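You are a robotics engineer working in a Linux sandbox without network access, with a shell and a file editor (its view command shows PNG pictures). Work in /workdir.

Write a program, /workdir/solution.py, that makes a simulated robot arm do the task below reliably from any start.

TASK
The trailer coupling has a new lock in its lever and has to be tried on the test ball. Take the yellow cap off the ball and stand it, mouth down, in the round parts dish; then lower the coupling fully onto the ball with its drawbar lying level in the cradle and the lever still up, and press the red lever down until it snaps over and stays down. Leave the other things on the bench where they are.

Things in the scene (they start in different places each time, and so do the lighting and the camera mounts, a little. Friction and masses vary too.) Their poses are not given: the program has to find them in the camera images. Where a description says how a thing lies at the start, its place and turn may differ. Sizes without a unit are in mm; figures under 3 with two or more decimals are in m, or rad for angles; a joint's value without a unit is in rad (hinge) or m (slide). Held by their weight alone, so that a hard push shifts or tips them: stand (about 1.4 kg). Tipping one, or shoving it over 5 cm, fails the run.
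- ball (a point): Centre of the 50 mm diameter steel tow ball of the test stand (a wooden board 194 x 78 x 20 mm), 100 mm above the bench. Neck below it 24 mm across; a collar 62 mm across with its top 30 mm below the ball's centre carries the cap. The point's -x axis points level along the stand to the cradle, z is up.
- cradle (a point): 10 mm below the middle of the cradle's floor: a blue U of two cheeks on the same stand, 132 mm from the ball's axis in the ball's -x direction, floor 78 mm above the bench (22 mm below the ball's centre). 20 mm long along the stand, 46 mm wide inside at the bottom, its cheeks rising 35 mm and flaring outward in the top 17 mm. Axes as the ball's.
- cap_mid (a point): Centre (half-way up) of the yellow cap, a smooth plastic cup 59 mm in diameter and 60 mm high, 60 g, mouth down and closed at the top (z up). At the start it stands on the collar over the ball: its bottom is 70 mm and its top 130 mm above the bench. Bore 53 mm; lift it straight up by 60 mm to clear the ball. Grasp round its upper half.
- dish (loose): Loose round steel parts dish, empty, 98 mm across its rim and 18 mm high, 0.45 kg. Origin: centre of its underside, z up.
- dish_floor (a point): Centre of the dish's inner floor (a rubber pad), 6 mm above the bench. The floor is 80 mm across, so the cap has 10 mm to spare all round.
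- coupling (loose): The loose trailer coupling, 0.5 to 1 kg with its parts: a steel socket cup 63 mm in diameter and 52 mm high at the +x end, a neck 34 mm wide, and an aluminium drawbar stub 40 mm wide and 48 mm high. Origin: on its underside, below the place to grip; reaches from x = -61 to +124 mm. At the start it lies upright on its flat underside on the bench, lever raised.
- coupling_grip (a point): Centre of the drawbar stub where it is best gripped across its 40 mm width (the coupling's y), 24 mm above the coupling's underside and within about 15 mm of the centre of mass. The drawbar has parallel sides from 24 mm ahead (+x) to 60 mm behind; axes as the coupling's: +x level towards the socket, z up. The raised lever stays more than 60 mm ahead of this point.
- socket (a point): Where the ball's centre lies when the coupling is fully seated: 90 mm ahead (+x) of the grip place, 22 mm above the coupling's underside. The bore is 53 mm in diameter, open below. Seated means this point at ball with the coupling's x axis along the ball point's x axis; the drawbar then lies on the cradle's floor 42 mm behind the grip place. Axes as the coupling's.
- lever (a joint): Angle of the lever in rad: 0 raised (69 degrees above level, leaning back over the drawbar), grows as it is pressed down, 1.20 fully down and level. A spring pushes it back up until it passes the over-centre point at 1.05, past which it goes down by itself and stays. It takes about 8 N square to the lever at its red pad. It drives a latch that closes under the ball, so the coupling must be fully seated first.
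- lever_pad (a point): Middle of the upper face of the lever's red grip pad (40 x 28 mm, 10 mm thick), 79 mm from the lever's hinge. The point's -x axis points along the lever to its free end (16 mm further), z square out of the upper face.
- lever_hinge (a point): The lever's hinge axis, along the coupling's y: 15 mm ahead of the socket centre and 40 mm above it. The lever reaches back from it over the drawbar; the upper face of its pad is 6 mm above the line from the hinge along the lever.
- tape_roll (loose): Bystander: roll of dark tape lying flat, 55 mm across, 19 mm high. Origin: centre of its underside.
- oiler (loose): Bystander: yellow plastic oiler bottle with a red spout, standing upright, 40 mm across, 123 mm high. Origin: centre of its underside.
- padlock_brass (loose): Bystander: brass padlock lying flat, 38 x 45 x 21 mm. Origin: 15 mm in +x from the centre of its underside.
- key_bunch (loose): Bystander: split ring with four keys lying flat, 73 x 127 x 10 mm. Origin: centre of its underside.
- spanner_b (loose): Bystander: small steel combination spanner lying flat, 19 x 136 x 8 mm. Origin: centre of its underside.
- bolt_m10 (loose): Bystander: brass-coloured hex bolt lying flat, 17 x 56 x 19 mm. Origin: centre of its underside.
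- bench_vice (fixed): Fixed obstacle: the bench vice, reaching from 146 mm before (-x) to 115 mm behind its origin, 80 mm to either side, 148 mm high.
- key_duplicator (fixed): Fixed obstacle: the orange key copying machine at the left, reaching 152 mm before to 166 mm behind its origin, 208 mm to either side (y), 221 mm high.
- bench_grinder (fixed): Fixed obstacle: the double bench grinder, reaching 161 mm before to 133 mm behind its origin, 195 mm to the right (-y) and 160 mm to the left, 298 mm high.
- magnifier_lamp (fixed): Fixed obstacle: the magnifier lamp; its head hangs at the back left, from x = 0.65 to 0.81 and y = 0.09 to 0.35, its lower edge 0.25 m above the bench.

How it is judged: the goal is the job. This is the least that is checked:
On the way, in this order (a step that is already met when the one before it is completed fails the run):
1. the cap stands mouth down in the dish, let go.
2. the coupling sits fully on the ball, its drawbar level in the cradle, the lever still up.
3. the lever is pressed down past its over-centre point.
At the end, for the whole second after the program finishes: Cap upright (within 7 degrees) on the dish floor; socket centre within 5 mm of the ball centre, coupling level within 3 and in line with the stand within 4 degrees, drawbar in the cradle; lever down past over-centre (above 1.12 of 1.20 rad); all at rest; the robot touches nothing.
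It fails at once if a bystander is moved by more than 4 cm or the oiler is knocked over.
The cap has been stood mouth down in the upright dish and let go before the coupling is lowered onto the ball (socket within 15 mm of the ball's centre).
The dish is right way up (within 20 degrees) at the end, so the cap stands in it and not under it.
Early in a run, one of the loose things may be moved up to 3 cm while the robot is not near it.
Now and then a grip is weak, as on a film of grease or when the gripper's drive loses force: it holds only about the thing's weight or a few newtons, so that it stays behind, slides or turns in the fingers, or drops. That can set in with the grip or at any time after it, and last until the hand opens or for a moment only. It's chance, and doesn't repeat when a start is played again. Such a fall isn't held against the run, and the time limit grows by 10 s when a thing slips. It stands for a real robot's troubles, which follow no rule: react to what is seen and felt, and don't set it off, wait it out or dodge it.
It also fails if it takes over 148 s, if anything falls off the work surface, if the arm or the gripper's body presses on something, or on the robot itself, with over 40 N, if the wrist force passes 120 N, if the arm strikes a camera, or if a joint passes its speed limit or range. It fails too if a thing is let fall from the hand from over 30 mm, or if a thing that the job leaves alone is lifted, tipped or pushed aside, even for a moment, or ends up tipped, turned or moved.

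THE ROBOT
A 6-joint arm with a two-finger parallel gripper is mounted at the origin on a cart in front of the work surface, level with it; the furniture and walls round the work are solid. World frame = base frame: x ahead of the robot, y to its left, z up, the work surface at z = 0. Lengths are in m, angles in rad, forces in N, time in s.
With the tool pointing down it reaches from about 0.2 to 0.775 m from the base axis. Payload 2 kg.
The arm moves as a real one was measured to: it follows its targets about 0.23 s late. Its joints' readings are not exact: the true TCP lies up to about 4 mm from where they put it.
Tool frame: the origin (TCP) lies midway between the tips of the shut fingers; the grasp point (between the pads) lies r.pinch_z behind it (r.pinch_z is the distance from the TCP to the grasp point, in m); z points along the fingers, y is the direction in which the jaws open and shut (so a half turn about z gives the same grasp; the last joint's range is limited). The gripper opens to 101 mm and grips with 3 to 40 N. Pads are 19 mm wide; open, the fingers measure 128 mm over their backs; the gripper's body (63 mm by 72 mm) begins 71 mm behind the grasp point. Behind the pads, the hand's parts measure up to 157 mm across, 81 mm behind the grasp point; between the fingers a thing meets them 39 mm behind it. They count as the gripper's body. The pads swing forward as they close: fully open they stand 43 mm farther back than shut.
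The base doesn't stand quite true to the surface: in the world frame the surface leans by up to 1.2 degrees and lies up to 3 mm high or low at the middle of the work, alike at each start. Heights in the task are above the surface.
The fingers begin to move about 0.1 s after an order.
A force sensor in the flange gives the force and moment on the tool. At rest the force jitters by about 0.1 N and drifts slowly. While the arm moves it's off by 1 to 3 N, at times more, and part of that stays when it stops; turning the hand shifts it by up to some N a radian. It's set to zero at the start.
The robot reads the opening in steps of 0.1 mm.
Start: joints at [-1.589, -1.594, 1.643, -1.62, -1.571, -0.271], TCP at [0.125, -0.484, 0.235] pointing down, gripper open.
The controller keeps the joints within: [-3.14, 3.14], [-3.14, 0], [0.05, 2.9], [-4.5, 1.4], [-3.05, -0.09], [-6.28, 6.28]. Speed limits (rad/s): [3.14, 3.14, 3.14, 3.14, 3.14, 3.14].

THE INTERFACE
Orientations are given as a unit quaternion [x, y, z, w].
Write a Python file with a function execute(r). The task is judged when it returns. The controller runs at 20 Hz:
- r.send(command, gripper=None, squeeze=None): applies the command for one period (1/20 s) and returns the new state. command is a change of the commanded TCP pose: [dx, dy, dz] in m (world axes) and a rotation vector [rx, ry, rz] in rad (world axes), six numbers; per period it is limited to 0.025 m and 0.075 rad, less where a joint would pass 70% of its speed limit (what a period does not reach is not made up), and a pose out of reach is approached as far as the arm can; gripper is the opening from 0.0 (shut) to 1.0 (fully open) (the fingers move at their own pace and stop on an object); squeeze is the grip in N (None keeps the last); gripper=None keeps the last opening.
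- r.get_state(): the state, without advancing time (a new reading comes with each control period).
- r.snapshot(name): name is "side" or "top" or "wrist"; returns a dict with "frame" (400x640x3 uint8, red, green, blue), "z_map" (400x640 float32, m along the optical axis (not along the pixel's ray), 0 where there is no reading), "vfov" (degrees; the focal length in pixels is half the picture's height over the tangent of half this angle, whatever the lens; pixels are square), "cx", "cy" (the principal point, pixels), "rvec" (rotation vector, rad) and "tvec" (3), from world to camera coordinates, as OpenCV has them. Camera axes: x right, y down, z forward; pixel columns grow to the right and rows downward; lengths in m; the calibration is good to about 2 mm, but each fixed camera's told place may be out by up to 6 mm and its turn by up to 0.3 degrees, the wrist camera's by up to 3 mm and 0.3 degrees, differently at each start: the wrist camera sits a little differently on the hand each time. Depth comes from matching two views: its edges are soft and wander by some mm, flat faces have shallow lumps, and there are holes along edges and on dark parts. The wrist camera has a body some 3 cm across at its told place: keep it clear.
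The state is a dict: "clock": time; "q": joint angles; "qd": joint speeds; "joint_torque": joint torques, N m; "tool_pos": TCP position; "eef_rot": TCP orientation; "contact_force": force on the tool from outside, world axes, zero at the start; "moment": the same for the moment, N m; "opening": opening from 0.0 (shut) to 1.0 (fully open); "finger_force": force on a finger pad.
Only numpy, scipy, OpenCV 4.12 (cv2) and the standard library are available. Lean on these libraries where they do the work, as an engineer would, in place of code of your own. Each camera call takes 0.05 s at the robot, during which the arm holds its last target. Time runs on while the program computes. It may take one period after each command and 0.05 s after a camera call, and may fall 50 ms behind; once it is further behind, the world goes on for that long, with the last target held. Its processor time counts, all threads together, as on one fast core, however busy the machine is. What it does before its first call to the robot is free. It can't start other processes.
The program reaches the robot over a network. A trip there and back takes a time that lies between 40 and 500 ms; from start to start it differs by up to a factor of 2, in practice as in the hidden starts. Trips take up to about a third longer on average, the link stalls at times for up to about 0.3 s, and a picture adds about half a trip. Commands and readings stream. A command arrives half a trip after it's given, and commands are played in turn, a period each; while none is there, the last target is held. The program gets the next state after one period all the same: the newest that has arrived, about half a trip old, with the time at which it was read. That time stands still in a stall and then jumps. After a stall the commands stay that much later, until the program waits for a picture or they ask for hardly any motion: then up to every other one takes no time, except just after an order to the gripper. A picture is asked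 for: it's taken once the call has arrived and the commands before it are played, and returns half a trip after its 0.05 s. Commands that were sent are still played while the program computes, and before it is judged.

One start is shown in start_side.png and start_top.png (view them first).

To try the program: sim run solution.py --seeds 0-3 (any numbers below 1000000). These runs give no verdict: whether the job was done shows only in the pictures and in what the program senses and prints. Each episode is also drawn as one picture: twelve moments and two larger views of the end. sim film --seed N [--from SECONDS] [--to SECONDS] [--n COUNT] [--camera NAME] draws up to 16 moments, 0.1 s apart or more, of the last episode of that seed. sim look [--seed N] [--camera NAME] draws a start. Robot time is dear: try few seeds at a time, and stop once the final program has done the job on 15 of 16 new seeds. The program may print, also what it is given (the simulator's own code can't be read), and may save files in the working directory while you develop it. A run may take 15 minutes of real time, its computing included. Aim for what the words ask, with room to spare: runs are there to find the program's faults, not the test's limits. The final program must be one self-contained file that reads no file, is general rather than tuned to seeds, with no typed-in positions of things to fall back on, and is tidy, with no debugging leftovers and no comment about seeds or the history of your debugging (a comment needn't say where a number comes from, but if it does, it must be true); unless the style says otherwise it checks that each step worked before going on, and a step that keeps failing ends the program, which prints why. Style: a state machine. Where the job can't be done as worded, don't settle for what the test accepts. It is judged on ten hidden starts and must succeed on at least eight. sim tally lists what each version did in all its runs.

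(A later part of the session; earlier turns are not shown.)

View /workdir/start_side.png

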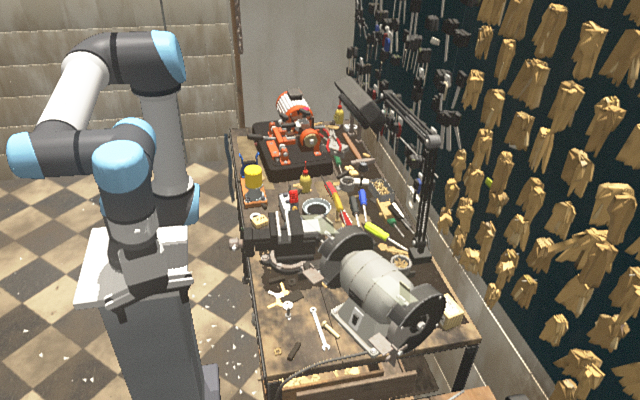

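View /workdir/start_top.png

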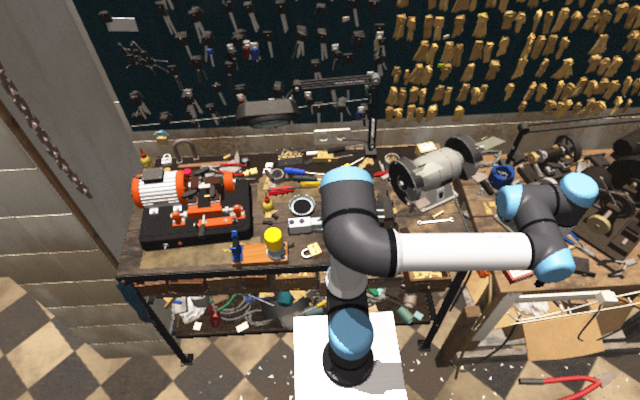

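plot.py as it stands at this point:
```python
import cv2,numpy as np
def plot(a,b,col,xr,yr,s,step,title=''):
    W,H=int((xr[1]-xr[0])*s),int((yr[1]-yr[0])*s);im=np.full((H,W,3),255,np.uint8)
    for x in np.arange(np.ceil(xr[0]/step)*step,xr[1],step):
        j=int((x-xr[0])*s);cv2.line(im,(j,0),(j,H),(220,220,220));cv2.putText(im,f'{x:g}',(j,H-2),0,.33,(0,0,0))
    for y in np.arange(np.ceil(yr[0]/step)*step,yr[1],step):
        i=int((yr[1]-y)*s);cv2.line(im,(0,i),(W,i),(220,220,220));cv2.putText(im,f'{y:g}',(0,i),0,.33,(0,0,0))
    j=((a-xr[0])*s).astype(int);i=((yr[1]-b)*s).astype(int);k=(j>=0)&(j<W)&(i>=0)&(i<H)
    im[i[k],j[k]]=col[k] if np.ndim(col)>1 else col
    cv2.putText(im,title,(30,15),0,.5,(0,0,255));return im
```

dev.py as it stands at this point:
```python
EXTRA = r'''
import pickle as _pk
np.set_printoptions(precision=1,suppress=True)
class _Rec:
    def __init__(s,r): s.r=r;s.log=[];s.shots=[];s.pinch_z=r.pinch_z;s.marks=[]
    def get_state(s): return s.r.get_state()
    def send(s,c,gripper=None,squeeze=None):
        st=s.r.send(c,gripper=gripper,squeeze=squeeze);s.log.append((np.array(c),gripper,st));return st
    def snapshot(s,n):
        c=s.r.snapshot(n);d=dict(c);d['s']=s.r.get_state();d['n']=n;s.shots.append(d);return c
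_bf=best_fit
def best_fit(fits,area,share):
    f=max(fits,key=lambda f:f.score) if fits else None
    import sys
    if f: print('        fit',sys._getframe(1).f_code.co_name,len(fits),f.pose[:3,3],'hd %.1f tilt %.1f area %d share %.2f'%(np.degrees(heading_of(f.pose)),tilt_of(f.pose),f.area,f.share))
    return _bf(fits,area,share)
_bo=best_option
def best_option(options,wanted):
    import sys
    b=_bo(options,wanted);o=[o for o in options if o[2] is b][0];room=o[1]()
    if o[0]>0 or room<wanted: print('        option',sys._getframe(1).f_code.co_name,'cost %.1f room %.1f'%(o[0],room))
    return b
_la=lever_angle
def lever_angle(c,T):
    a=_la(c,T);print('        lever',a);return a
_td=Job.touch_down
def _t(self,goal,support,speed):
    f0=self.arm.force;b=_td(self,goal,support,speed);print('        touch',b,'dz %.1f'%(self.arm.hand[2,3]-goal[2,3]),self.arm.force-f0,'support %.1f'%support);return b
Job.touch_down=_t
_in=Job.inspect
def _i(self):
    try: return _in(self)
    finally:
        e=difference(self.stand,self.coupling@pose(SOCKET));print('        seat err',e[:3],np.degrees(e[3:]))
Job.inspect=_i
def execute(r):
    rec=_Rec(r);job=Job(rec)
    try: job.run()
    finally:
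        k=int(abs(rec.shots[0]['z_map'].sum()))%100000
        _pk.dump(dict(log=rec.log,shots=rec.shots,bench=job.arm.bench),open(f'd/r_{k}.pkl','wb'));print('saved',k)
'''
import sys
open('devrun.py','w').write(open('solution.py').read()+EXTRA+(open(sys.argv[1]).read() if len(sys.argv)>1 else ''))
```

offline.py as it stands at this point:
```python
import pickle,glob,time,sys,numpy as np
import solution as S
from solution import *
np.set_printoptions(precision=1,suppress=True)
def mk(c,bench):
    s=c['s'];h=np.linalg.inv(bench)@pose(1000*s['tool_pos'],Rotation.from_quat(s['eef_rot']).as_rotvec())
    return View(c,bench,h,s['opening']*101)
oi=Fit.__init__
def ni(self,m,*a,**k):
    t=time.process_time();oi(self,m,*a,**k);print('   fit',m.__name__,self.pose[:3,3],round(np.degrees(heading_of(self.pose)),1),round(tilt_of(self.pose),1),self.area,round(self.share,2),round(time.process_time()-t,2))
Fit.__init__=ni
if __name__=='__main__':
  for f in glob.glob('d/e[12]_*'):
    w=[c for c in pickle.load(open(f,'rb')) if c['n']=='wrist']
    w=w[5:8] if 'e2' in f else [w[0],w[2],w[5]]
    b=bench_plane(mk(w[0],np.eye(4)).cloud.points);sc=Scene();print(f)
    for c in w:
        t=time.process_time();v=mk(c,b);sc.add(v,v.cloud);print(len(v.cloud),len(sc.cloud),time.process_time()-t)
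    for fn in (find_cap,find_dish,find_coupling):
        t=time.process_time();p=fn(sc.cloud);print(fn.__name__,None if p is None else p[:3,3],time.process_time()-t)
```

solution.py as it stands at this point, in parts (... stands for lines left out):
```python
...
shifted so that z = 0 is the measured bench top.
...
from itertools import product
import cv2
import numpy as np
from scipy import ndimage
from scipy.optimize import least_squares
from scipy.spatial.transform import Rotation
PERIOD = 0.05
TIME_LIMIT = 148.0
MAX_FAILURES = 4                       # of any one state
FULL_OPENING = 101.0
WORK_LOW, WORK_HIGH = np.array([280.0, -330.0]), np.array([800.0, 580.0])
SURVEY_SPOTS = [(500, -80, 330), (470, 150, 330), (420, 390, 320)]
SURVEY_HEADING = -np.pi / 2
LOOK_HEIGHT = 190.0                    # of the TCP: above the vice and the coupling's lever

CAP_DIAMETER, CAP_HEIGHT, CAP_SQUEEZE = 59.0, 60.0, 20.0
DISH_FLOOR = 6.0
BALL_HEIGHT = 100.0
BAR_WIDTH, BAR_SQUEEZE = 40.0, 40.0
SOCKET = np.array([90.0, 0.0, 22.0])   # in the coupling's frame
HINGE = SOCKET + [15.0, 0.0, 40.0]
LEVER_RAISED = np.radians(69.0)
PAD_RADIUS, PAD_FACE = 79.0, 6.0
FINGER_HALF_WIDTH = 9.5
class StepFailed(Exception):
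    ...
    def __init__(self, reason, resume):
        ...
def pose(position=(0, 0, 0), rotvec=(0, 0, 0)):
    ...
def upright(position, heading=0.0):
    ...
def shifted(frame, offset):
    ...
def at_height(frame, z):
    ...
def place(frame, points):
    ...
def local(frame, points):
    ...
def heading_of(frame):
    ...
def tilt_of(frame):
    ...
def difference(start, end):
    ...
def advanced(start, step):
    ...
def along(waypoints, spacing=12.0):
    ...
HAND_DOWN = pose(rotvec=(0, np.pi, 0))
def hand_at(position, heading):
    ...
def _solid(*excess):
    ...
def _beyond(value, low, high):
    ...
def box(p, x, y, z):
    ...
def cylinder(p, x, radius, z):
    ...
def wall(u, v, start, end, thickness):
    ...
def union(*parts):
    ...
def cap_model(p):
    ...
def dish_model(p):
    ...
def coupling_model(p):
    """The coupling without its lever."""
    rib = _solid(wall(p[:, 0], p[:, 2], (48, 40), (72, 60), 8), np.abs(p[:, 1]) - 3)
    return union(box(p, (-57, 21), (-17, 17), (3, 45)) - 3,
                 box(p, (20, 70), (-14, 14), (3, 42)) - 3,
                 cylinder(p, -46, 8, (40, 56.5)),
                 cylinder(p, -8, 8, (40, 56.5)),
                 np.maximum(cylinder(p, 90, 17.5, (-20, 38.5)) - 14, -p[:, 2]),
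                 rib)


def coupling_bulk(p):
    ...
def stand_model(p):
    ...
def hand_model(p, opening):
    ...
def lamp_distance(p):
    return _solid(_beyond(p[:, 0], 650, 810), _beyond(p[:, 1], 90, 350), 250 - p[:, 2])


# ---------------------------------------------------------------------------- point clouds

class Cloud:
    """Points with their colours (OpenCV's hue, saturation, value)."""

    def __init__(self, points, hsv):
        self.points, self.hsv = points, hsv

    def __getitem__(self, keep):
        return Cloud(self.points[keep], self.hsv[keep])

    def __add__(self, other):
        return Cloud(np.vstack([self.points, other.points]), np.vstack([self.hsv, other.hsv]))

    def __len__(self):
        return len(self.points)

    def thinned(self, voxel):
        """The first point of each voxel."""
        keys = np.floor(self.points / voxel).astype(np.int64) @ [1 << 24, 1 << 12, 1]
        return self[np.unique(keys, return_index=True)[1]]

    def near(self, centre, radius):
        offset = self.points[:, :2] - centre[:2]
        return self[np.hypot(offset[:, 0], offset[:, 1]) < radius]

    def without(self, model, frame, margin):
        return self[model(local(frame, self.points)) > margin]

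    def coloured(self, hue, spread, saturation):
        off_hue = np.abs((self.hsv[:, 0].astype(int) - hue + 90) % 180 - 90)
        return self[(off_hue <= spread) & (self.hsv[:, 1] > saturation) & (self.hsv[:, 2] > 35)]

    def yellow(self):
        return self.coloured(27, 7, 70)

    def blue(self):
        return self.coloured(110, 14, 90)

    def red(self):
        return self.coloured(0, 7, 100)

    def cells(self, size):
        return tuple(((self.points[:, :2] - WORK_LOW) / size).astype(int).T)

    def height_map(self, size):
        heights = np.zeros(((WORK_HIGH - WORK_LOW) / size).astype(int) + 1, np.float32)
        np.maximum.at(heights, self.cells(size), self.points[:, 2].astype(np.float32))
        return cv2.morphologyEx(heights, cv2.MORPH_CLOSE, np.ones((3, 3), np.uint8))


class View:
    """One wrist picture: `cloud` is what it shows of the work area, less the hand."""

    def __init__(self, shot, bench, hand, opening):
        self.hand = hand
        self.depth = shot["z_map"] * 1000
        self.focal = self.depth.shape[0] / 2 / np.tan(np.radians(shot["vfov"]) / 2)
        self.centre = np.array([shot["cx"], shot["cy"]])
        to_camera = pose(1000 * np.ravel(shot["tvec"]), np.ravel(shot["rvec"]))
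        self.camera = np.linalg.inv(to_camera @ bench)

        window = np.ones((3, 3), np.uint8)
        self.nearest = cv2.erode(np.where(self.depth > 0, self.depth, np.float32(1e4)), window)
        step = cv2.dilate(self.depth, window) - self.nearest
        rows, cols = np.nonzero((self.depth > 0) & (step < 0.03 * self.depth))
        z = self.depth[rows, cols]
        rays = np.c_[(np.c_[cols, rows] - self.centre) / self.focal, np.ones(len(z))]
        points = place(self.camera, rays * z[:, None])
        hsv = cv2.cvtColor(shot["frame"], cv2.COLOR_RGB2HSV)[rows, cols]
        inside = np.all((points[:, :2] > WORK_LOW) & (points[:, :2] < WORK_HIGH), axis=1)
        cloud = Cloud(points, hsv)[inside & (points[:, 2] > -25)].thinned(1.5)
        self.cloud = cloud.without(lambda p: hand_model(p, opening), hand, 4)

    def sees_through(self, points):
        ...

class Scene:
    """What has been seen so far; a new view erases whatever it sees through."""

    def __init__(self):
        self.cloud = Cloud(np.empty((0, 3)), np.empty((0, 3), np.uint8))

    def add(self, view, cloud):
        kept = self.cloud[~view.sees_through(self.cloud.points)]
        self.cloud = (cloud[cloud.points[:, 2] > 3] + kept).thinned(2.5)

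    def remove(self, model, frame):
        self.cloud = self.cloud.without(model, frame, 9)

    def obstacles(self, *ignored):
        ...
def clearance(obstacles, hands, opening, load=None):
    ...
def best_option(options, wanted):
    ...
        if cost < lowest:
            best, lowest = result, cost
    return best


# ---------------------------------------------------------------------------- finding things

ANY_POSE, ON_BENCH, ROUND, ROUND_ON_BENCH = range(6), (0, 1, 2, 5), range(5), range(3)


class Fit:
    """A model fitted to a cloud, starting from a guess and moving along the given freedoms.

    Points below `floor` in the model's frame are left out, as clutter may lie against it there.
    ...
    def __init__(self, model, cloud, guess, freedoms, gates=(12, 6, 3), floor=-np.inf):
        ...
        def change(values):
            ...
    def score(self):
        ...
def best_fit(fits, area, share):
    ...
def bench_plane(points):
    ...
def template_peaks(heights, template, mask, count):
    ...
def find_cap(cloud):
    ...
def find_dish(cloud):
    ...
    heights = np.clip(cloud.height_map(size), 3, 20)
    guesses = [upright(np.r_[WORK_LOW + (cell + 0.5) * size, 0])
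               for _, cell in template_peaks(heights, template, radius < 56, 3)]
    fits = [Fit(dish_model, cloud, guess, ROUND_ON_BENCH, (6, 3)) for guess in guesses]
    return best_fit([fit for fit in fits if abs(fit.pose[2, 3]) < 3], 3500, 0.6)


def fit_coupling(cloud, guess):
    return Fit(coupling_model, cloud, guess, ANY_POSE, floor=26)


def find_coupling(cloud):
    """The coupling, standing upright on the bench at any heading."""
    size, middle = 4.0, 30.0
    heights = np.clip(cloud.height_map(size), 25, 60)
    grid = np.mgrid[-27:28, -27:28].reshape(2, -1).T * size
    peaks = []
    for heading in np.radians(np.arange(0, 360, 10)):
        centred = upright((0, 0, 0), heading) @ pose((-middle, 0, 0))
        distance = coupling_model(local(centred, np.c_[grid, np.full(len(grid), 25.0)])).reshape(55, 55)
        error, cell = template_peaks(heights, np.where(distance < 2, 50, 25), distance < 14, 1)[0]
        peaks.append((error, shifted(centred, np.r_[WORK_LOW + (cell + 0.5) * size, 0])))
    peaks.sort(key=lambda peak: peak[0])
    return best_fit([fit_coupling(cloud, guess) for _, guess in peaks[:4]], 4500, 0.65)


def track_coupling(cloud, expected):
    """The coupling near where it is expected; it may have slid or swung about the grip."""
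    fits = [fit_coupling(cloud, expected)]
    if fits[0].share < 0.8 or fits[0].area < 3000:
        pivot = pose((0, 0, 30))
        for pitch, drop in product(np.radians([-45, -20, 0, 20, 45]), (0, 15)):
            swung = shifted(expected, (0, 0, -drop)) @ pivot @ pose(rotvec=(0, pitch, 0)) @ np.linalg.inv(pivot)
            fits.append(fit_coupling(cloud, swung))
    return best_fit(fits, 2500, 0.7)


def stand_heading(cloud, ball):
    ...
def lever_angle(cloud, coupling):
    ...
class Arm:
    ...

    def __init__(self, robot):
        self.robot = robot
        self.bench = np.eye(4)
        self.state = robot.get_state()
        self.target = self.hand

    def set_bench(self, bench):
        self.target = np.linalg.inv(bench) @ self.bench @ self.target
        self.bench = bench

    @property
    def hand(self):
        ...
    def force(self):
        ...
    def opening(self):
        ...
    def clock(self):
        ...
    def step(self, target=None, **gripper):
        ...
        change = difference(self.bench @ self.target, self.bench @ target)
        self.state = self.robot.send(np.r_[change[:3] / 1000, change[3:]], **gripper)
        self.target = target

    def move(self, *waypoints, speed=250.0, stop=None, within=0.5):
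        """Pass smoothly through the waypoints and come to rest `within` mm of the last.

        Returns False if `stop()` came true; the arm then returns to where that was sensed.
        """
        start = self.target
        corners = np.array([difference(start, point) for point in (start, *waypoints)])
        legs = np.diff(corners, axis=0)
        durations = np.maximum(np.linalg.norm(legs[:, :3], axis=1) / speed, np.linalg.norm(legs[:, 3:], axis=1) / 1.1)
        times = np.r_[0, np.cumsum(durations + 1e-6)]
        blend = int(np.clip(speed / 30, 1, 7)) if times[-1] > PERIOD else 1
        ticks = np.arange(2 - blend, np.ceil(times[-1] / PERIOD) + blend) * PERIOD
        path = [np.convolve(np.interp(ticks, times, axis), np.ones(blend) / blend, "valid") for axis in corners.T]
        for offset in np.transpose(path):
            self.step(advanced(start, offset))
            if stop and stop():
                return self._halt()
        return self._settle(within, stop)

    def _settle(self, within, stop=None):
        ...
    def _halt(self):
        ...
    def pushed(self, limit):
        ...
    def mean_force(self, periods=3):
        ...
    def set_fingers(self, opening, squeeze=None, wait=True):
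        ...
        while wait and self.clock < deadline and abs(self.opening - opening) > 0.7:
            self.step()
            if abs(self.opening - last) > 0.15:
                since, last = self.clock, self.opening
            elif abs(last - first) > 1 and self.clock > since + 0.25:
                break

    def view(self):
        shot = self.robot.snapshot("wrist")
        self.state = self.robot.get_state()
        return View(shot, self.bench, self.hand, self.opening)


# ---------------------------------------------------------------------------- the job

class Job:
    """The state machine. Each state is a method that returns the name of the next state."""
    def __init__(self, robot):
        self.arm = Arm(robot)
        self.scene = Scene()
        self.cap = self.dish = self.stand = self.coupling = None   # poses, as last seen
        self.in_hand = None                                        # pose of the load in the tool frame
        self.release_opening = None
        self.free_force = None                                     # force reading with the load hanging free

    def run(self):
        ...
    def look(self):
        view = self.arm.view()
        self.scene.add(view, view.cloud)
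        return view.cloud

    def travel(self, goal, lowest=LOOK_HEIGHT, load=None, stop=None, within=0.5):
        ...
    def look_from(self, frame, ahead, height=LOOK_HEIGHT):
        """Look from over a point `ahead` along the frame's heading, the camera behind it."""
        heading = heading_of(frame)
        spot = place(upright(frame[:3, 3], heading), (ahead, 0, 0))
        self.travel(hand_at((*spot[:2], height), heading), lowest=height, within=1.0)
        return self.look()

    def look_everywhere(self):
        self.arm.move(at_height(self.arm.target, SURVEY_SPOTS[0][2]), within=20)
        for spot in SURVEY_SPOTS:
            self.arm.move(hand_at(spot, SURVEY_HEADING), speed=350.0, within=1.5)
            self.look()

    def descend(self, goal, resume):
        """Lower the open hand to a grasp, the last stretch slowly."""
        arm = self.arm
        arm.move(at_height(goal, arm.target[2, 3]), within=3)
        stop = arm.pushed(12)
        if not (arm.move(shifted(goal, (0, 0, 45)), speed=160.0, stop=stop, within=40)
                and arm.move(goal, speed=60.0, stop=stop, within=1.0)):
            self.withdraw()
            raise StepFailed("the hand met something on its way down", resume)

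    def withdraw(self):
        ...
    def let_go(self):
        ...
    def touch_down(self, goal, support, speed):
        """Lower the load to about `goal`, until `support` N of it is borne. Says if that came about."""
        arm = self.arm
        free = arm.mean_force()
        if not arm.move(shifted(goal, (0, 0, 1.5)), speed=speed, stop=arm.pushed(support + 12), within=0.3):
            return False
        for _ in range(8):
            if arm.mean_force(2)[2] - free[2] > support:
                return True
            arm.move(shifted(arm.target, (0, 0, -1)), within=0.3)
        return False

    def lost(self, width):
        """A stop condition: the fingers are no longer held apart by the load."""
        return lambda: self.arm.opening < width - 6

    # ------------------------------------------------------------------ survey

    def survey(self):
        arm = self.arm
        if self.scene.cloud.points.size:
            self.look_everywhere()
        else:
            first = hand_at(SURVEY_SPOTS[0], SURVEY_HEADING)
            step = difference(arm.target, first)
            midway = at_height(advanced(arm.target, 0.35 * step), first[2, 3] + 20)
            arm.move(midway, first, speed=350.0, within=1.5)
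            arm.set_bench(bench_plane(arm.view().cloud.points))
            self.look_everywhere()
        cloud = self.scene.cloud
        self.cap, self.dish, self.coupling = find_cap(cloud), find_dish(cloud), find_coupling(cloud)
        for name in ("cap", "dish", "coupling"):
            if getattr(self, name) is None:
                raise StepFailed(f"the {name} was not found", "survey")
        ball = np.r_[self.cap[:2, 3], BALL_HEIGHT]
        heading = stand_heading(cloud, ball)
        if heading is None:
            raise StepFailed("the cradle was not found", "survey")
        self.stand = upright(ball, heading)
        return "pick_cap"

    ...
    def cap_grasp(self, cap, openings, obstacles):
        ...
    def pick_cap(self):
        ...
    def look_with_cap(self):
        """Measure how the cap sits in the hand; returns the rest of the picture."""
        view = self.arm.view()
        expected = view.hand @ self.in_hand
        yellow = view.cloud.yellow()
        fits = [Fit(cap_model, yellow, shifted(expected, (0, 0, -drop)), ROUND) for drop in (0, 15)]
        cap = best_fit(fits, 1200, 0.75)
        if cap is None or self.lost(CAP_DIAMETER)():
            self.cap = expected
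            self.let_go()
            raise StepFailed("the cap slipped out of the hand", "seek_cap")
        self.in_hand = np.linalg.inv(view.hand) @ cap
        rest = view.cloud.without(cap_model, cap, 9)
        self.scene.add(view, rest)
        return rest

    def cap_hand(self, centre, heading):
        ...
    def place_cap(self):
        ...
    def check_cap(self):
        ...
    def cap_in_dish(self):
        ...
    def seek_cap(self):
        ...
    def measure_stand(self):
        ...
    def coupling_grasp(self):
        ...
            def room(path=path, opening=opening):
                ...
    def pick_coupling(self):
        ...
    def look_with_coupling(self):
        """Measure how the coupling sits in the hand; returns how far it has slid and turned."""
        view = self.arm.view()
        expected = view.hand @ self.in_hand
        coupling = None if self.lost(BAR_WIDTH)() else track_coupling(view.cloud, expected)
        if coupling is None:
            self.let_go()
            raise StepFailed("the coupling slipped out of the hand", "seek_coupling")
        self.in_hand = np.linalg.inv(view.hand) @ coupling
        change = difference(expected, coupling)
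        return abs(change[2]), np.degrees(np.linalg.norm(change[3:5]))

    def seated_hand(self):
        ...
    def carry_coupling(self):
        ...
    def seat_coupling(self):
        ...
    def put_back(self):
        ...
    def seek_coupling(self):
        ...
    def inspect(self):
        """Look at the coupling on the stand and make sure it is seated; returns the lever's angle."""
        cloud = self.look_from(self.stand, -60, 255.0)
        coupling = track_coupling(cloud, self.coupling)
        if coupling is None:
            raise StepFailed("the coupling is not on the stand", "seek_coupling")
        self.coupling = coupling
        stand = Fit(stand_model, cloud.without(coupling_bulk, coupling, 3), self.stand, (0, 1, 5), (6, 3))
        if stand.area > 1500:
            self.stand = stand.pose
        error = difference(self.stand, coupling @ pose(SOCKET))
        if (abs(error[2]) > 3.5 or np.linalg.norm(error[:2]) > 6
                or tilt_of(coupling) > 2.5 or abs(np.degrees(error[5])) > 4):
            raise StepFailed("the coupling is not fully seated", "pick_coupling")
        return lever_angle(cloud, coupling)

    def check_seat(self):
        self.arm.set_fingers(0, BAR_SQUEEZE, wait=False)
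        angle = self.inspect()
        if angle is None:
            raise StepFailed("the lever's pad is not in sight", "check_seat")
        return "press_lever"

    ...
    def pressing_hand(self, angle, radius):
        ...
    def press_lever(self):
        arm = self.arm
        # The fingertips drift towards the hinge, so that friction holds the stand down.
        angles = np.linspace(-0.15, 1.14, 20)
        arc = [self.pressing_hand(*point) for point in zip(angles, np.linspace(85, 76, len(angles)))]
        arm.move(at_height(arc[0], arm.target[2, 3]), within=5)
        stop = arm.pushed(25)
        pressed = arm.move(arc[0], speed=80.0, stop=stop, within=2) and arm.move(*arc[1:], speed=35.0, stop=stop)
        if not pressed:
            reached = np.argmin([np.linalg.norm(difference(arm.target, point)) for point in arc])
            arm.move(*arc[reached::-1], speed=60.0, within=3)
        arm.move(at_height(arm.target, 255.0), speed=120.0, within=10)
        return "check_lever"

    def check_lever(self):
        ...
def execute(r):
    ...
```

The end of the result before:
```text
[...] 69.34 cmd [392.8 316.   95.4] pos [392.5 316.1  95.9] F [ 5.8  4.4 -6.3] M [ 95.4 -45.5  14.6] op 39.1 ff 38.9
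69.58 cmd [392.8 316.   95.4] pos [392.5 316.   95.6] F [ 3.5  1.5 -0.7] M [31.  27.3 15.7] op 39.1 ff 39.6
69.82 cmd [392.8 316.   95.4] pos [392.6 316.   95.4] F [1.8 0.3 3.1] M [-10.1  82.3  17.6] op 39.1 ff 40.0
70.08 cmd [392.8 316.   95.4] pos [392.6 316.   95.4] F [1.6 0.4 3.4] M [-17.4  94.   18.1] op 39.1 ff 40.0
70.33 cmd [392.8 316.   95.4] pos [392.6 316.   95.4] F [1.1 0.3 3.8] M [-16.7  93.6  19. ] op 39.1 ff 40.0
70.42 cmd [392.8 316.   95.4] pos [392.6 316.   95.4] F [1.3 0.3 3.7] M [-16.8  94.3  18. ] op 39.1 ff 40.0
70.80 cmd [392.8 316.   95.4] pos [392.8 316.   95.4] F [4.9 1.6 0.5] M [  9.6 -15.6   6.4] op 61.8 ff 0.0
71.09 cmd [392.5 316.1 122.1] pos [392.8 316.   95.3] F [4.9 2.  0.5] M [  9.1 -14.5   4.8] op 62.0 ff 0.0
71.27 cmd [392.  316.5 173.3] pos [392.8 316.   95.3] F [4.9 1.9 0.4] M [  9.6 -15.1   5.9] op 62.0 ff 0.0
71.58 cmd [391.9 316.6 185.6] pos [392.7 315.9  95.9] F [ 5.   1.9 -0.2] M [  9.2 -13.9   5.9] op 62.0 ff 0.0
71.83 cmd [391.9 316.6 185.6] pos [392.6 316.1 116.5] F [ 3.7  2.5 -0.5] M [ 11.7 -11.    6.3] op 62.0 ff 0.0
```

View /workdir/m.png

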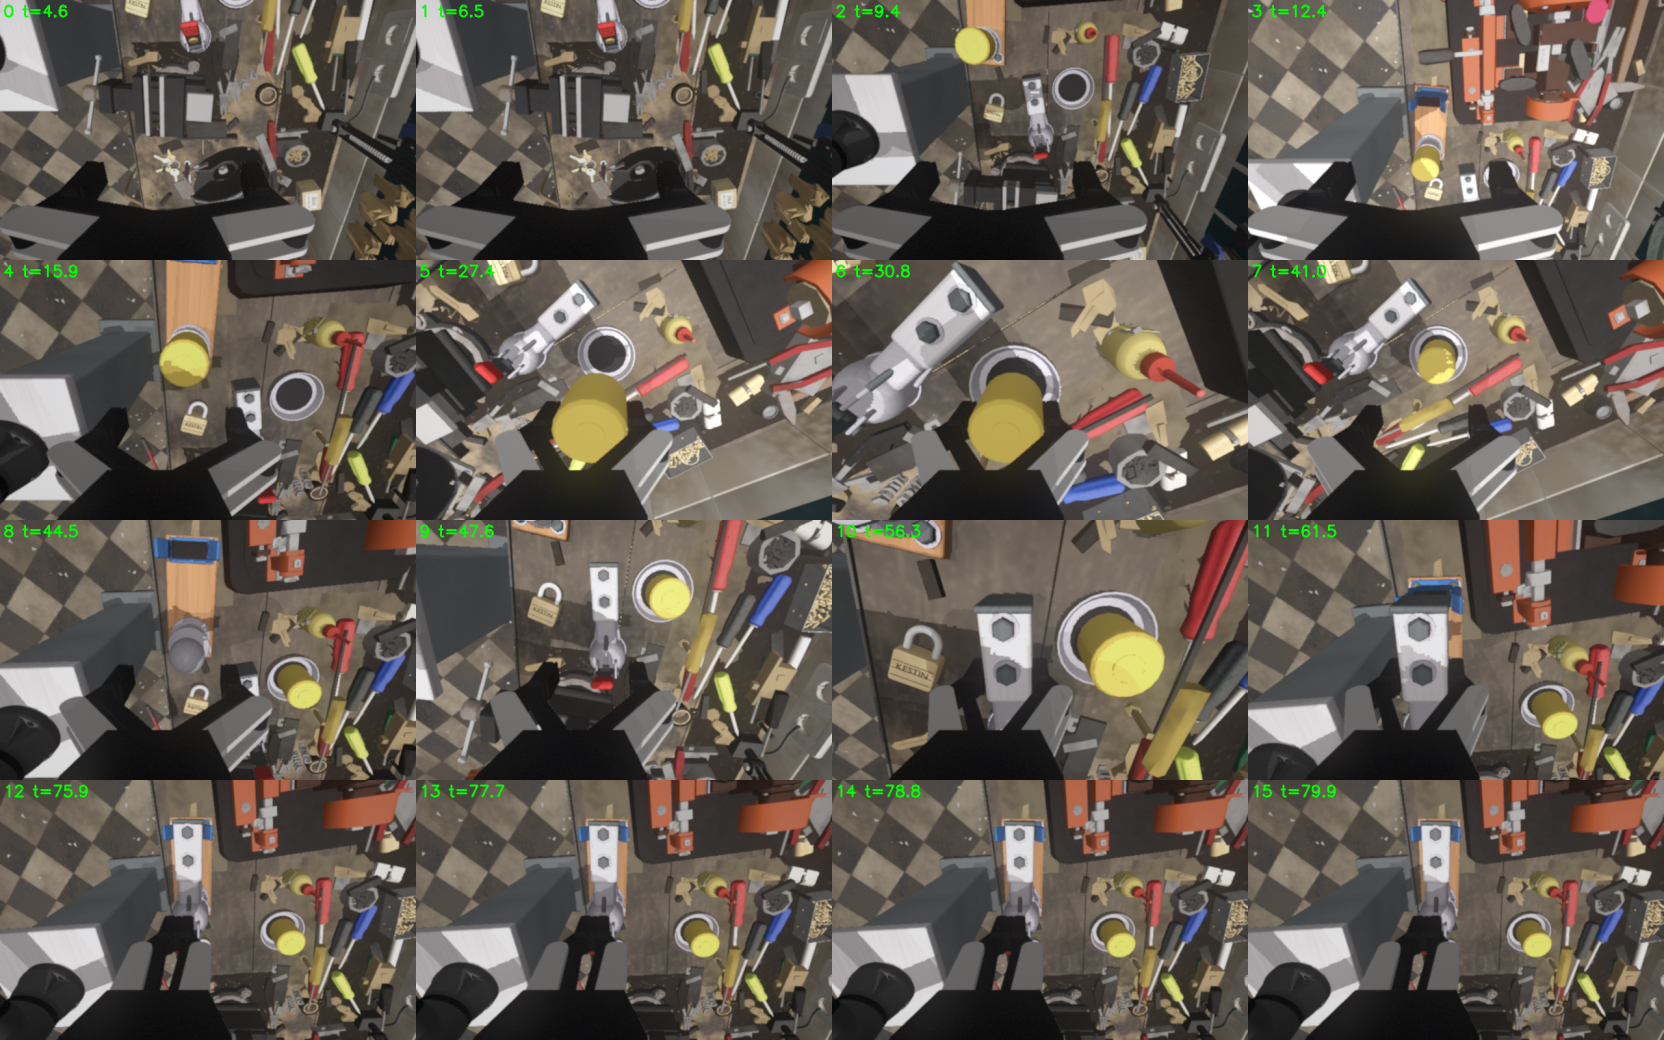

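```bash
cd /workdir; cat > t2.py <<'E'
from offline import *
from plot import *
D=pickle.load(open('d/r_34442.pkl','rb'));b=D['bench'];w=D['shots']
rows=[]
for i,g in ((9,upright((490,101,0),-1.42)),(10,upright((489,103,13),-1.42)),(11,upright((393,317,138),-1.645))):
    v=mk(w[i],b);T=fit_coupling(v.cloud,g).pose;print((np.linalg.inv(v.hand)@T)[:3,3],np.degrees(difference(v.hand@HAND_DOWN,T)[3:]))
    p=local(T,v.cloud.points);d=coupling_model(p);k=(d<14)&(p[:,2]>6);p=p[k];d=d[k]
    col=cv2.applyColorMap(np.clip((d+3)/6*255,0,255).astype(np.uint8)[:,None],cv2.COLORMAP_TURBO)[:,0]
    k=p[:,0]<15;m=abs(p[:,1])<5
    ims=[plot(p[:,0],p[:,1],col,(-70,80),(-30,30),4,10),plot(p[m,0],p[m,2],col[m],(-70,80),(5,65),4,10),plot(p[k,1],p[k,2],col[k],(-35,35),(5,65),4,10)]
    rows.append(cv2.erode(np.hstack(ims),np.ones((2,2))))
v=mk(w[8],b);T=Fit(stand_model,v.cloud,upright((387,228,100),-1.64),ON_BENCH).pose
Fit(lambda p:np.linalg.norm(p,axis=1)-25,v.cloud[v.cloud.points[:,2]>90],T,range(3))
p=local(T,v.cloud.points);d=stand_model(p);k=(d<14)&(p[:,2]>-95);p=p[k];d=d[k]
col=cv2.applyColorMap(np.clip((d+3)/6*255,0,255).astype(np.uint8)[:,None],cv2.COLORMAP_TURBO)[:,0]
k=p[:,0]<-110;m=abs(p[:,1])<7
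ims=[plot(p[:,0],p[:,1],col,(-160,40),(-65,65),3,10),plot(p[m,0],p[m,2],col[m],(-160,40),(-100,30),3,10),plot(p[k,1],p[k,2],col[k],(-46,47.5),(-100,30),3,10)]
rows.append(cv2.erode(np.hstack(ims),np.ones((2,2))))
cv2.imwrite('m.png',np.vstack(rows))
E
python3 t2.py
```

View /workdir/m.png

```text
   fit coupling_model [490.1 101.   -0.3] -81.5 0.5 11754.0 0.94 0.16
[ 23.3  -0.6 190.3] [ 0.5 -0.2  0.3]
   fit coupling_model [488.8 103.5  12.6] -80.4 1.0 7605.0 0.95 0.14
[ 2.5 -0.3 21.6] [0.5 0.  1.1]
   fit coupling_model [393.  317.7 138.1] -94.3 0.0 7614.0 0.98 0.12
[ 2.6 -0.5 21.5] [ 0.5 -0.1  0.9]
   fit stand_model [387.1 227.9 100.7] -94.1 0.0 22788.0 0.87 0.1
   fit <lambda> [387.3 228.1 100.3] -94.1 0.0 3420.0 1.0 0.02
```

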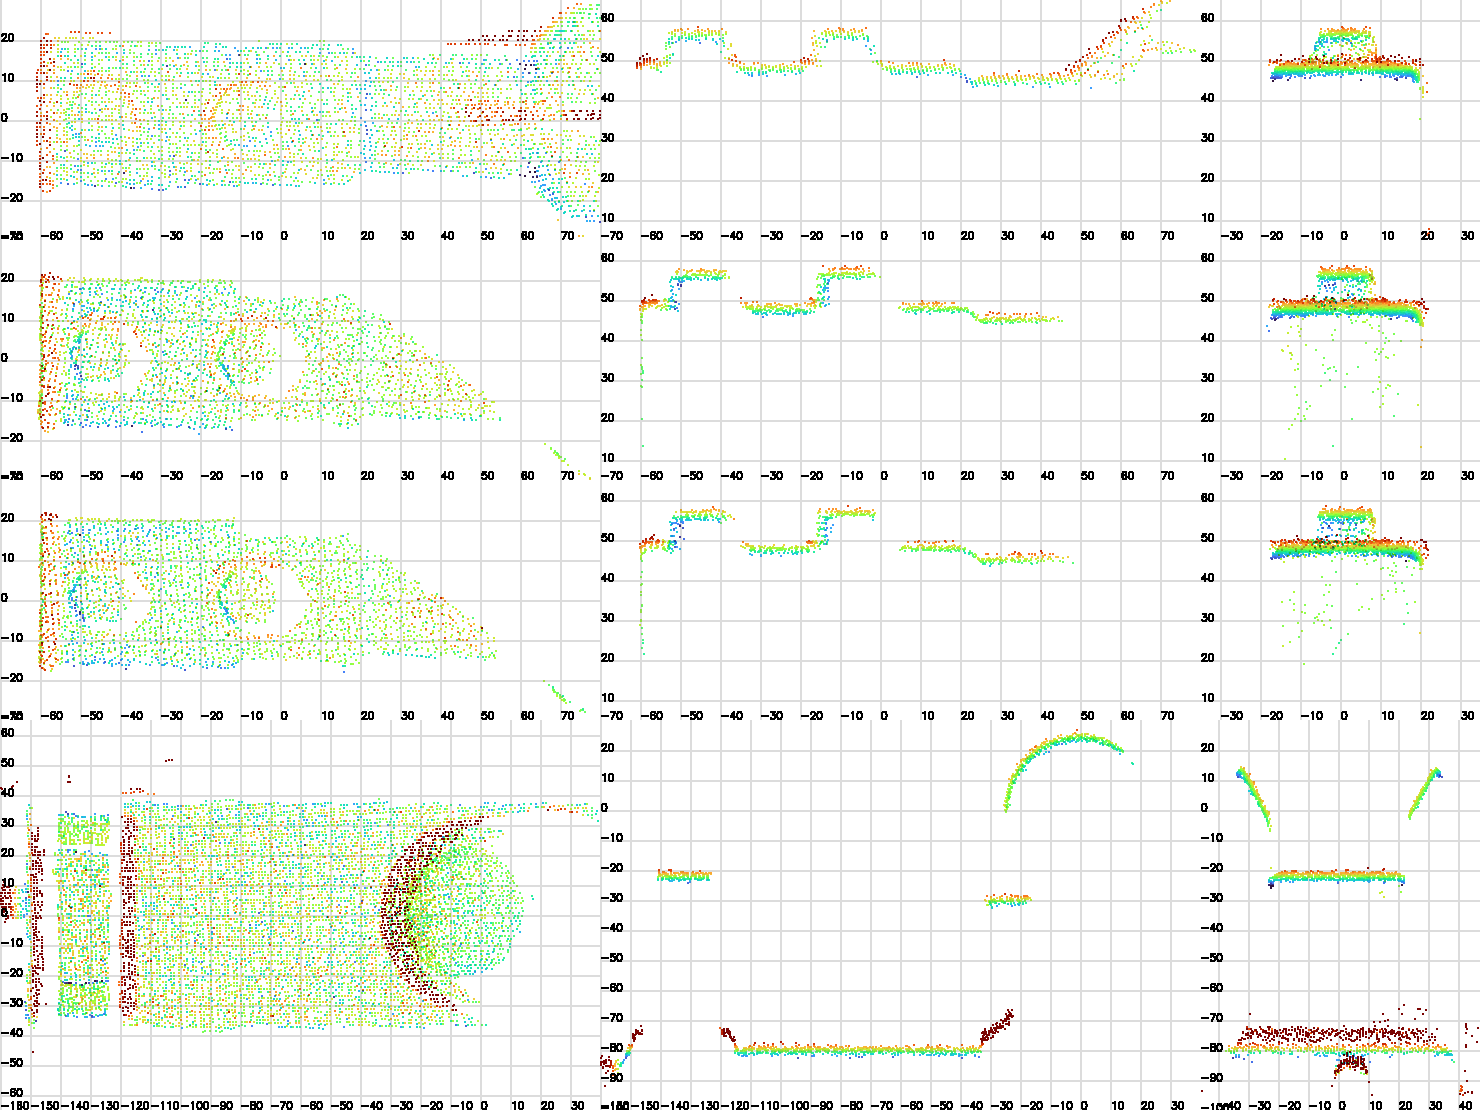

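```bash
cd /workdir; python3 - <<'E'
s=open('solution.py').read()
def rep(a,b,n=1):
    global s
    assert s.count(a)>=1,a
    s=s.replace(a,b)
rep('''box(p, (-57, 21), (-17, 17), (3, 45)) - 3,''','''box(p, (-57, 20), (-17, 17), (3, 45)) - 3,
                 box(p, (-61, -57), (-20.5, 20.5), (0, 49)),''')
rep("cylinder(p, -46, 8, (40, 56.5))","cylinder(p, -46.5, 7.5, (40, 56.5))")
rep("cylinder(p, -8, 8, (40, 56.5))","cylinder(p, -9.5, 7.5, (40, 56.5))")
rep("ANY_POSE, ON_BENCH, ROUND, ROUND_ON_BENCH = range(6), (0, 1, 2, 5), range(5), range(3)",
'''# Freedoms of a fit: shifts along and turns about the model's own x, y and z.
ANY_POSE = (0, 1, 2, 3, 4, 5)
ON_BENCH = (0, 1, 2, 5)
BETWEEN_PADS = (0, 1, 2, 4)
ROUND = (0, 1, 2, 3, 4)
ROUND_ON_BENCH = (0, 1, 2)''')
rep("def fit_coupling(cloud, guess):\n    return Fit(coupling_model, cloud, guess, ANY_POSE,","def fit_coupling(cloud, guess, freedoms=ANY_POSE):\n    return Fit(coupling_model, cloud, guess, freedoms,")
rep("def track_coupling(cloud, expected):","def track_coupling(cloud, expected, freedoms=ANY_POSE):")
rep("fit_coupling(cloud, expected)","fit_coupling(cloud, expected, freedoms)")
rep("fit_coupling(cloud, swung)","fit_coupling(cloud, swung, freedoms)")
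rep("track_coupling(view.cloud, expected)","track_coupling(view.cloud, expected, BETWEEN_PADS)")
rep("peaks[:4]], 4500, 0.65)","peaks[:4]], 4000, 0.68)")
rep('''    """One wrist picture: `cloud` is what it shows of the work area, less the hand."""''',
'''    """One wrist picture.

    `cloud` is what it shows of the work area, less the hand; `distant` leaves out all that is
    near the hand as well, where stray readings of the fingers' edges lie.
    """''')
rep('''        self.cloud = cloud.without(lambda p: hand_model(p, opening), hand, 4)''',
'''        from_hand = hand_model(local(hand, cloud.points), opening)
        self.cloud, self.distant = cloud[from_hand > 4], cloud[from_hand > 30]''')
rep('''    def add(self, view, cloud):
''','''    def add(self, view, load=None):
        cloud = view.distant.without(*load, 20) if load else view.distant
''')
rep("self.scene.add(view, view.cloud)","self.scene.add(view)")
rep('''        rest = view.cloud.without(cap_model, cap, 9)
        self.scene.add(view, rest)
        return rest
''','''        self.scene.add(view, (cap_model, cap))
''')
rep("in the hand; returns the rest of the picture.","in the hand.")
rep('''        Returns False if `stop()`''','''        `speed` is one for all legs or one for each. Returns False if `stop()`''')
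rep("came true; the arm then returns to where that was sensed.","came true; the arm\n        then goes back to where that was sensed.")
rep("np.clip(speed / 30, 1, 7)","np.clip(np.max(speed) / 30, 1, 7)")
rep('''        arm.move(at_height(goal, arm.target[2, 3]), within=3)
        stop = arm.pushed(12)
        if not (arm.move(shifted(goal, (0, 0, 45)), speed=160.0, stop=stop, within=40)
                and arm.move(goal, speed=60.0, stop=stop, within=1.0)):
''','''        route = at_height(goal, arm.target[2, 3]), shifted(goal, (0, 0, 40)), goal
        if not arm.move(*route, speed=(100, 150, 55), stop=arm.pushed(15), within=1.5):
''')
rep('''    def view(self):
        shot = self.robot.snapshot("wrist")
        self.state = self.robot.get_state()
        return View(shot, self.bench, self.hand, self.opening)
''','''    def view(self, level=False):
        """Take a wrist picture; with `level`, first set the bench frame by it."""
        shot = self.robot.snapshot("wrist")
        self.state = self.robot.get_state()
        if level:
            tilt = bench_plane(View(shot, self.bench, self.hand, self.opening).cloud.points)
            self.bench, self.target = self.bench @ tilt, np.linalg.inv(tilt) @ self.target
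        return View(shot, self.bench, self.hand, self.opening)
''')
a=s.index("    def set_bench");b=s.index("    @property\n    def hand");s=s[:a]+s[b:]
a=s.index("    def look_everywhere");b=s.index("    def descend");s=s[:a]+'''    def look_everywhere(self, spots=SURVEY_SPOTS):
        height = SURVEY_SPOTS[0][2]
        if self.arm.target[2, 3] < height - 50:
            self.arm.move(at_height(self.arm.target, height), within=30)
        for spot in spots:
            self.arm.move(hand_at(spot, SURVEY_HEADING), speed=350.0, within=3)
            self.look()

'''+s[b:]
a=s.index("    def survey(self)");b=s.index("        cloud = self.scene.cloud\n        self.cap, self.dish");s=s[:a]+'''    def survey(self):
        arm = self.arm
        first = hand_at(SURVEY_SPOTS[0], SURVEY_HEADING)
        raised = at_height(advanced(arm.target, 0.35 * difference(arm.target, first)), first[2, 3] + 20)
        arm.move(raised, first, speed=350.0, within=3)
        self.scene = Scene()
        self.scene.add(arm.view(level=True))
        self.look_everywhere(SURVEY_SPOTS[1:])
'''+s[b:]
rep("shifted(goal, (0, 0, 1.5))","shifted(goal, (0, 0, 0.7))")
a=s.index("        cloud = self.look_from(self.stand, -60");b=s.index("        if (abs(error[2])");s=s[:a]+'''        cloud = self.look_from(self.stand, -10, ABOVE_LEVER)
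        coupling = track_coupling(cloud, self.coupling)
        if coupling is None:
            raise StepFailed("the coupling is not on the stand", "seek_coupling")
        self.coupling = coupling
        error = difference(self.stand, coupling @ pose(SOCKET))
'''+s[b:]
rep("np.linalg.norm(error[:2]) > 6","np.linalg.norm(error[:2]) > 20")
rep("abs(np.degrees(error[5])) > 4)","abs(np.degrees(error[5])) > 8)")
rep("at_height(arm.target, 255.0)","at_height(arm.target, ABOVE_LEVER)")
rep("\nCAP_DIAMETER,","ABOVE_LEVER = 260.0                    # of the TCP: above the raised lever on the stand\n\nCAP_DIAMETER,")
rep("        self.arm.set_fingers(0, BAR_SQUEEZE, wait=False)\n        angle","        angle")
rep("        arm.move(at_height(arc[0], arm.target[2, 3]), within=5)","        arm.set_fingers(0, BAR_SQUEEZE, wait=False)\n        arm.move(at_height(arc[0], arm.target[2, 3]), speed=60.0, within=5)")
rep("        self.free_force = None                                     # force reading with the load hanging free","        self.weight = None                                         # of the coupling, in N")
open('solution.py','w').write(s)
E
sed -i 's/sc.add(v,v.cloud)/sc.add(v)/' offline.py
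python3 - <<'E'
s=open('/workdir/dev.py').read()
s=s.replace("f0=self.arm.force;b=_td(self,goal,support,speed);print(","f0=self.arm.force;n=len(self.arm.robot.log);b=_td(self,goal,support,speed);L=[l[2] for l in self.arm.robot.log[n:] if 0.003<l[2]['tool_pos'][2]-self.arm.state['tool_pos'][2]<0.015];print('        side',(np.mean([l['contact_force'] for l in L],0)-f0)@(goal@HAND_DOWN)[:3,:3] if L else None,'inhand',self.in_hand[:3,3]);print(")
open('/workdir/dev.py','w').write(s)
E
python3 dev.py; sim run devrun.py --seeds 1-3
```

```text
seed 1: ran (78.87 s, 2.12 s of it while the program computed)
  peaks (forces smoothed over 0.04 s; joint_speed as a share of its limit): {'wrist_N': 11.99, 'joint_speed': 0.26}
  printed:
       0.0 s  survey
            fit find_cap 9 [383.9 216.6 102.9] hd 0.0 tilt 1.1 area 6957 share 0.99
            fit find_dish 3 [ 665.9 -143.    -0.7] hd 0.0 tilt 0.0 area 10080 share 0.90
            fit find_coupling 4 [563.6 171.3   0.1] hd -84.6 tilt 1.5 area 10827 share 0.87
       9.8 s  pick_cap
            fit find_cap 1 [384.8 215.2 101.8] hd 0.0 tilt 0.7 area 5355 share 1.00
      18.6 s  place_cap
            option travel cost 3.0 room 27.4
            fit look_with_cap 2 [ 664.5 -142.6  177.7] hd 0.0 tilt 0.4 area 7470 share 1.00
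            fit find_dish 2 [ 658.3 -159.7   -0.6] hd 0.0 tilt 0.0 area 11583 share 0.84
            fit look_with_cap 2 [ 658.2 -159.7   60.2] hd -0.0 tilt 0.3 area 7758 share 1.00
            side [-0.   0.  -0.5] inhand [  0.4  -1.4 -12.7]
            touch True dz -1.6 [-1.8  0.6  8.3] support 2.0
      32.8 s  check_cap
            fit find_cap 1 [ 658.3 -160.5   34.4] hd -0.0 tilt 0.4 area 4968 share 0.96
      33.5 s  measure_stand
            fit measure_stand 2 [384.2 211.9 101.9] hd -83.5 tilt 0.0 area 21195 share 0.83
      37.3 s  pick_coupling
            fit track_coupling 1 [564.  170.1  -0.1] hd -85.4 tilt 0.7 area 12060 share 0.93
            lever 0.09405769758641802
            option coupling_grasp cost 0.0 room 12.3
            fit track_coupling 1 [559.8 171.3  12.8] hd -85.4 tilt 0.8 area 7569 share 0.98
      47.5 s  carry_coupling
            option carry_coupling cost 2.9 room -12.4
            option travel cost 1.0 room 28.5
      53.0 s  seat_coupling
            fit track_coupling 1 [373.7 301.  154.3] hd -83.5 tilt 0.2 area 6831 share 0.98
            side [-2.3 -2.6  0.3] inhand [ 1.3 -3.3 14.1]
            touch True dz -0.3 [-7.2 -2.7 15.4] support 5.6
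      63.4 s  check_seat
            fit track_coupling 1 [373.8 300.   79.9] hd -83.0 tilt 0.9 area 10899 share 0.91
            lever 0.07611711302340152
            seat err [ 0.9 -1.4 -1. ] [0.5 0.8 0.6]
      66.8 s  press_lever
      75.0 s  check_lever
            fit track_coupling 1 [374.4 299.4  79.8] hd -83.0 tilt 0.5 area 7101 share 0.88
            lever 1.2001139114738424
            seat err [ 1.3 -2.  -0.8] [0.4 0.2 0.6]
      77.2 s  done: cap in the dish, coupling seated, lever down
    saved 35980
seed 2: ran (77.19 s, 2.12 s of it while the program computed)
  peaks (forces smoothed over 0.04 s; joint_speed as a share of its limit): {'wrist_N': 39.45, 'joint_speed': 0.23}
  printed:
       0.0 s  survey
            fit find_cap 10 [524.4  29.5 100. ] hd 0.0 tilt 0.4 area 6075 share 0.98
            fit find_dish 3 [ 677.7 -128.9   -0.5] hd 0.0 tilt 0.0 area 10206 share 0.86
            fit find_coupling 4 [381.5 413.8   0.8] hd -80.7 tilt 0.6 area 8640 share 0.91
       9.4 s  pick_cap
            fit find_cap 1 [525.2  28.   99.3] hd 0.0 tilt 0.1 area 5184 share 1.00
      18.5 s  place_cap
            fit look_with_cap 2 [ 678.9 -128.2  133.3] hd -0.0 tilt 0.1 area 6543 share 1.00
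            fit find_dish 1 [ 678.1 -128.3   -0.6] hd 0.0 tilt 0.0 area 10512 share 0.83
            fit look_with_cap 2 [ 678.1 -128.3   60.1] hd -0.0 tilt 0.2 area 7929 share 1.00
            side [-0.1 -0.3 -0.5] inhand [  0.7   1.3 -13.1]
            touch True dz -2.8 [-1.6  0.4  6.4] support 2.0
      32.1 s  check_cap
            fit find_cap 1 [ 679.1 -128.6   33.4] hd -0.0 tilt 0.4 area 5526 share 1.00
      32.8 s  measure_stand
            option travel cost 0.0 room 19.4
            fit measure_stand 2 [525.2  25.7  99.4] hd -96.0 tilt 0.0 area 18909 share 0.86
      35.6 s  pick_coupling
            fit track_coupling 1 [381.5 413.9   1. ] hd -80.7 tilt 0.7 area 10746 share 0.93
            lever 0.09319366755345482
            option coupling_grasp cost 4.3 room 11.9
            fit track_coupling 1 [380.7 413.8  13.8] hd -80.7 tilt 0.7 area 6570 share 0.96
      46.0 s  carry_coupling
            option carry_coupling cost 2.9 room -12.1
            option travel cost 2.0 room 31.7
      51.8 s  seat_coupling
            fit track_coupling 1 [532.5 107.  164.8] hd -96.0 tilt 11.9 area 7731 share 0.97
            side [-0.2 -2.4  0.1] inhand [-7.4 -0.8 22.8]
            touch True dz -0.8 [-4.9 -1.5  6.2] support 5.2
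      62.3 s  check_seat
            fit track_coupling 1 [534.4 114.1  77.3] hd -95.6 tilt 0.4 area 11349 share 0.92
            lever 0.07449626598554215
            seat err [ 0.5 -1.4 -0.8] [ 0.4 -0.   0.4]
      65.7 s  press_lever
      73.6 s  check_lever
            fit track_coupling 1 [534.6 113.6  77.4] hd -95.6 tilt 0.5 area 7047 share 0.88
            lever 1.203722169248548
            seat err [ 0.6 -1.9 -0.5] [ 0.3 -0.4  0.4]
      75.5 s  done: cap in the dish, coupling seated, lever down
    saved 37470
seed 3: ran (76.45 s, 2.46 s of it while the program computed)
  peaks (forces smoothed over 0.04 s; joint_speed as a share of its limit): {'wrist_N': 11.92, 'joint_speed': 0.32}
  printed:
       0.0 s  survey
            fit find_cap 25 [488.8  41.6 100.3] hd 0.0 tilt 0.4 area 5895 share 0.98
            fit find_dish 3 [586.  108.    0.2] hd 0.0 tilt 0.0 area 10683 share 0.94
            fit find_coupling 4 [384.6 343.1   0.7] hd -85.8 tilt 0.8 area 9576 share 0.88
      10.0 s  pick_cap
            fit find_cap 1 [489.8  40.8 100.6] hd 0.0 tilt 0.5 area 3969 share 1.00
      19.8 s  place_cap
            option cap_grasp cost 3.0 room 15.3
            fit look_with_cap 2 [585.5 109.  133.4] hd 60.0 tilt 0.2 area 6156 share 1.00
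            fit find_dish 3 [585.6  87.9  -0. ] hd 0.0 tilt 0.0 area 13194 share 0.85
            fit look_with_cap 2 [585.6  88.1  60.7] hd 60.0 tilt 0.2 area 7173 share 1.00
            side [ 0.4 -0.2 -0.3] inhand [  0.9   0.7 -13.3]
            touch True dz -0.5 [-3.2  0.1 11.8] support 2.0
      32.6 s  check_cap
            fit find_cap 9 [586.5  87.4  36. ] hd -0.0 tilt 0.5 area 5787 share 1.00
      33.4 s  measure_stand
            fit measure_stand 2 [489.2  38.5 100.4] hd -88.9 tilt 0.0 area 22068 share 0.89
      36.8 s  pick_coupling
            fit track_coupling 1 [386.2 342.4   1.3] hd -86.4 tilt 0.6 area 10827 share 0.94
            lever 0.09455421512253492
            option coupling_grasp cost 1.4 room 10.6
            fit track_coupling 1 [385.2 343.6  15. ] hd -86.4 tilt 0.8 area 8163 share 0.98
      46.8 s  carry_coupling
            option carry_coupling cost 2.9 room -10.6
            option travel cost 1.0 room 26.7
      51.8 s  seat_coupling
            fit track_coupling 1 [486.6 128.7 153. ] hd -88.9 tilt 0.2 area 7803 share 0.98
            side [-0.8 -1.1 -0.1] inhand [ 1.6 -0.8 20.5]
            touch True dz 0.4 [-4.  -1.1  7.8] support 4.8
      60.5 s  check_seat
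            fit track_coupling 1 [487.2 126.7  78.3] hd -88.7 tilt 0.5 area 11673 share 0.93
            lever 0.06966582886174089
            seat err [-0.1 -1.9 -0.7] [ 0.4 -0.4  0.1]
      64.1 s  press_lever
      72.6 s  check_lever
            fit track_coupling 1 [487.1 126.4  78.4] hd -88.7 tilt 0.5 area 7596 share 0.89
            lever 1.2013962077411222
            seat err [ 0.2 -2.2 -0.5] [0.3 0.4 0.2]
      74.8 s  done: cap in the dish, coupling seated, lever down
    saved 34474
seed 1 drawn, picture: /workdir/pics/film_9_1.png
seed 2 drawn, picture: /workdir/pics/film_9_2.png
seed 3 drawn, picture: /workdir/pics/film_9_3.png
3 run
```

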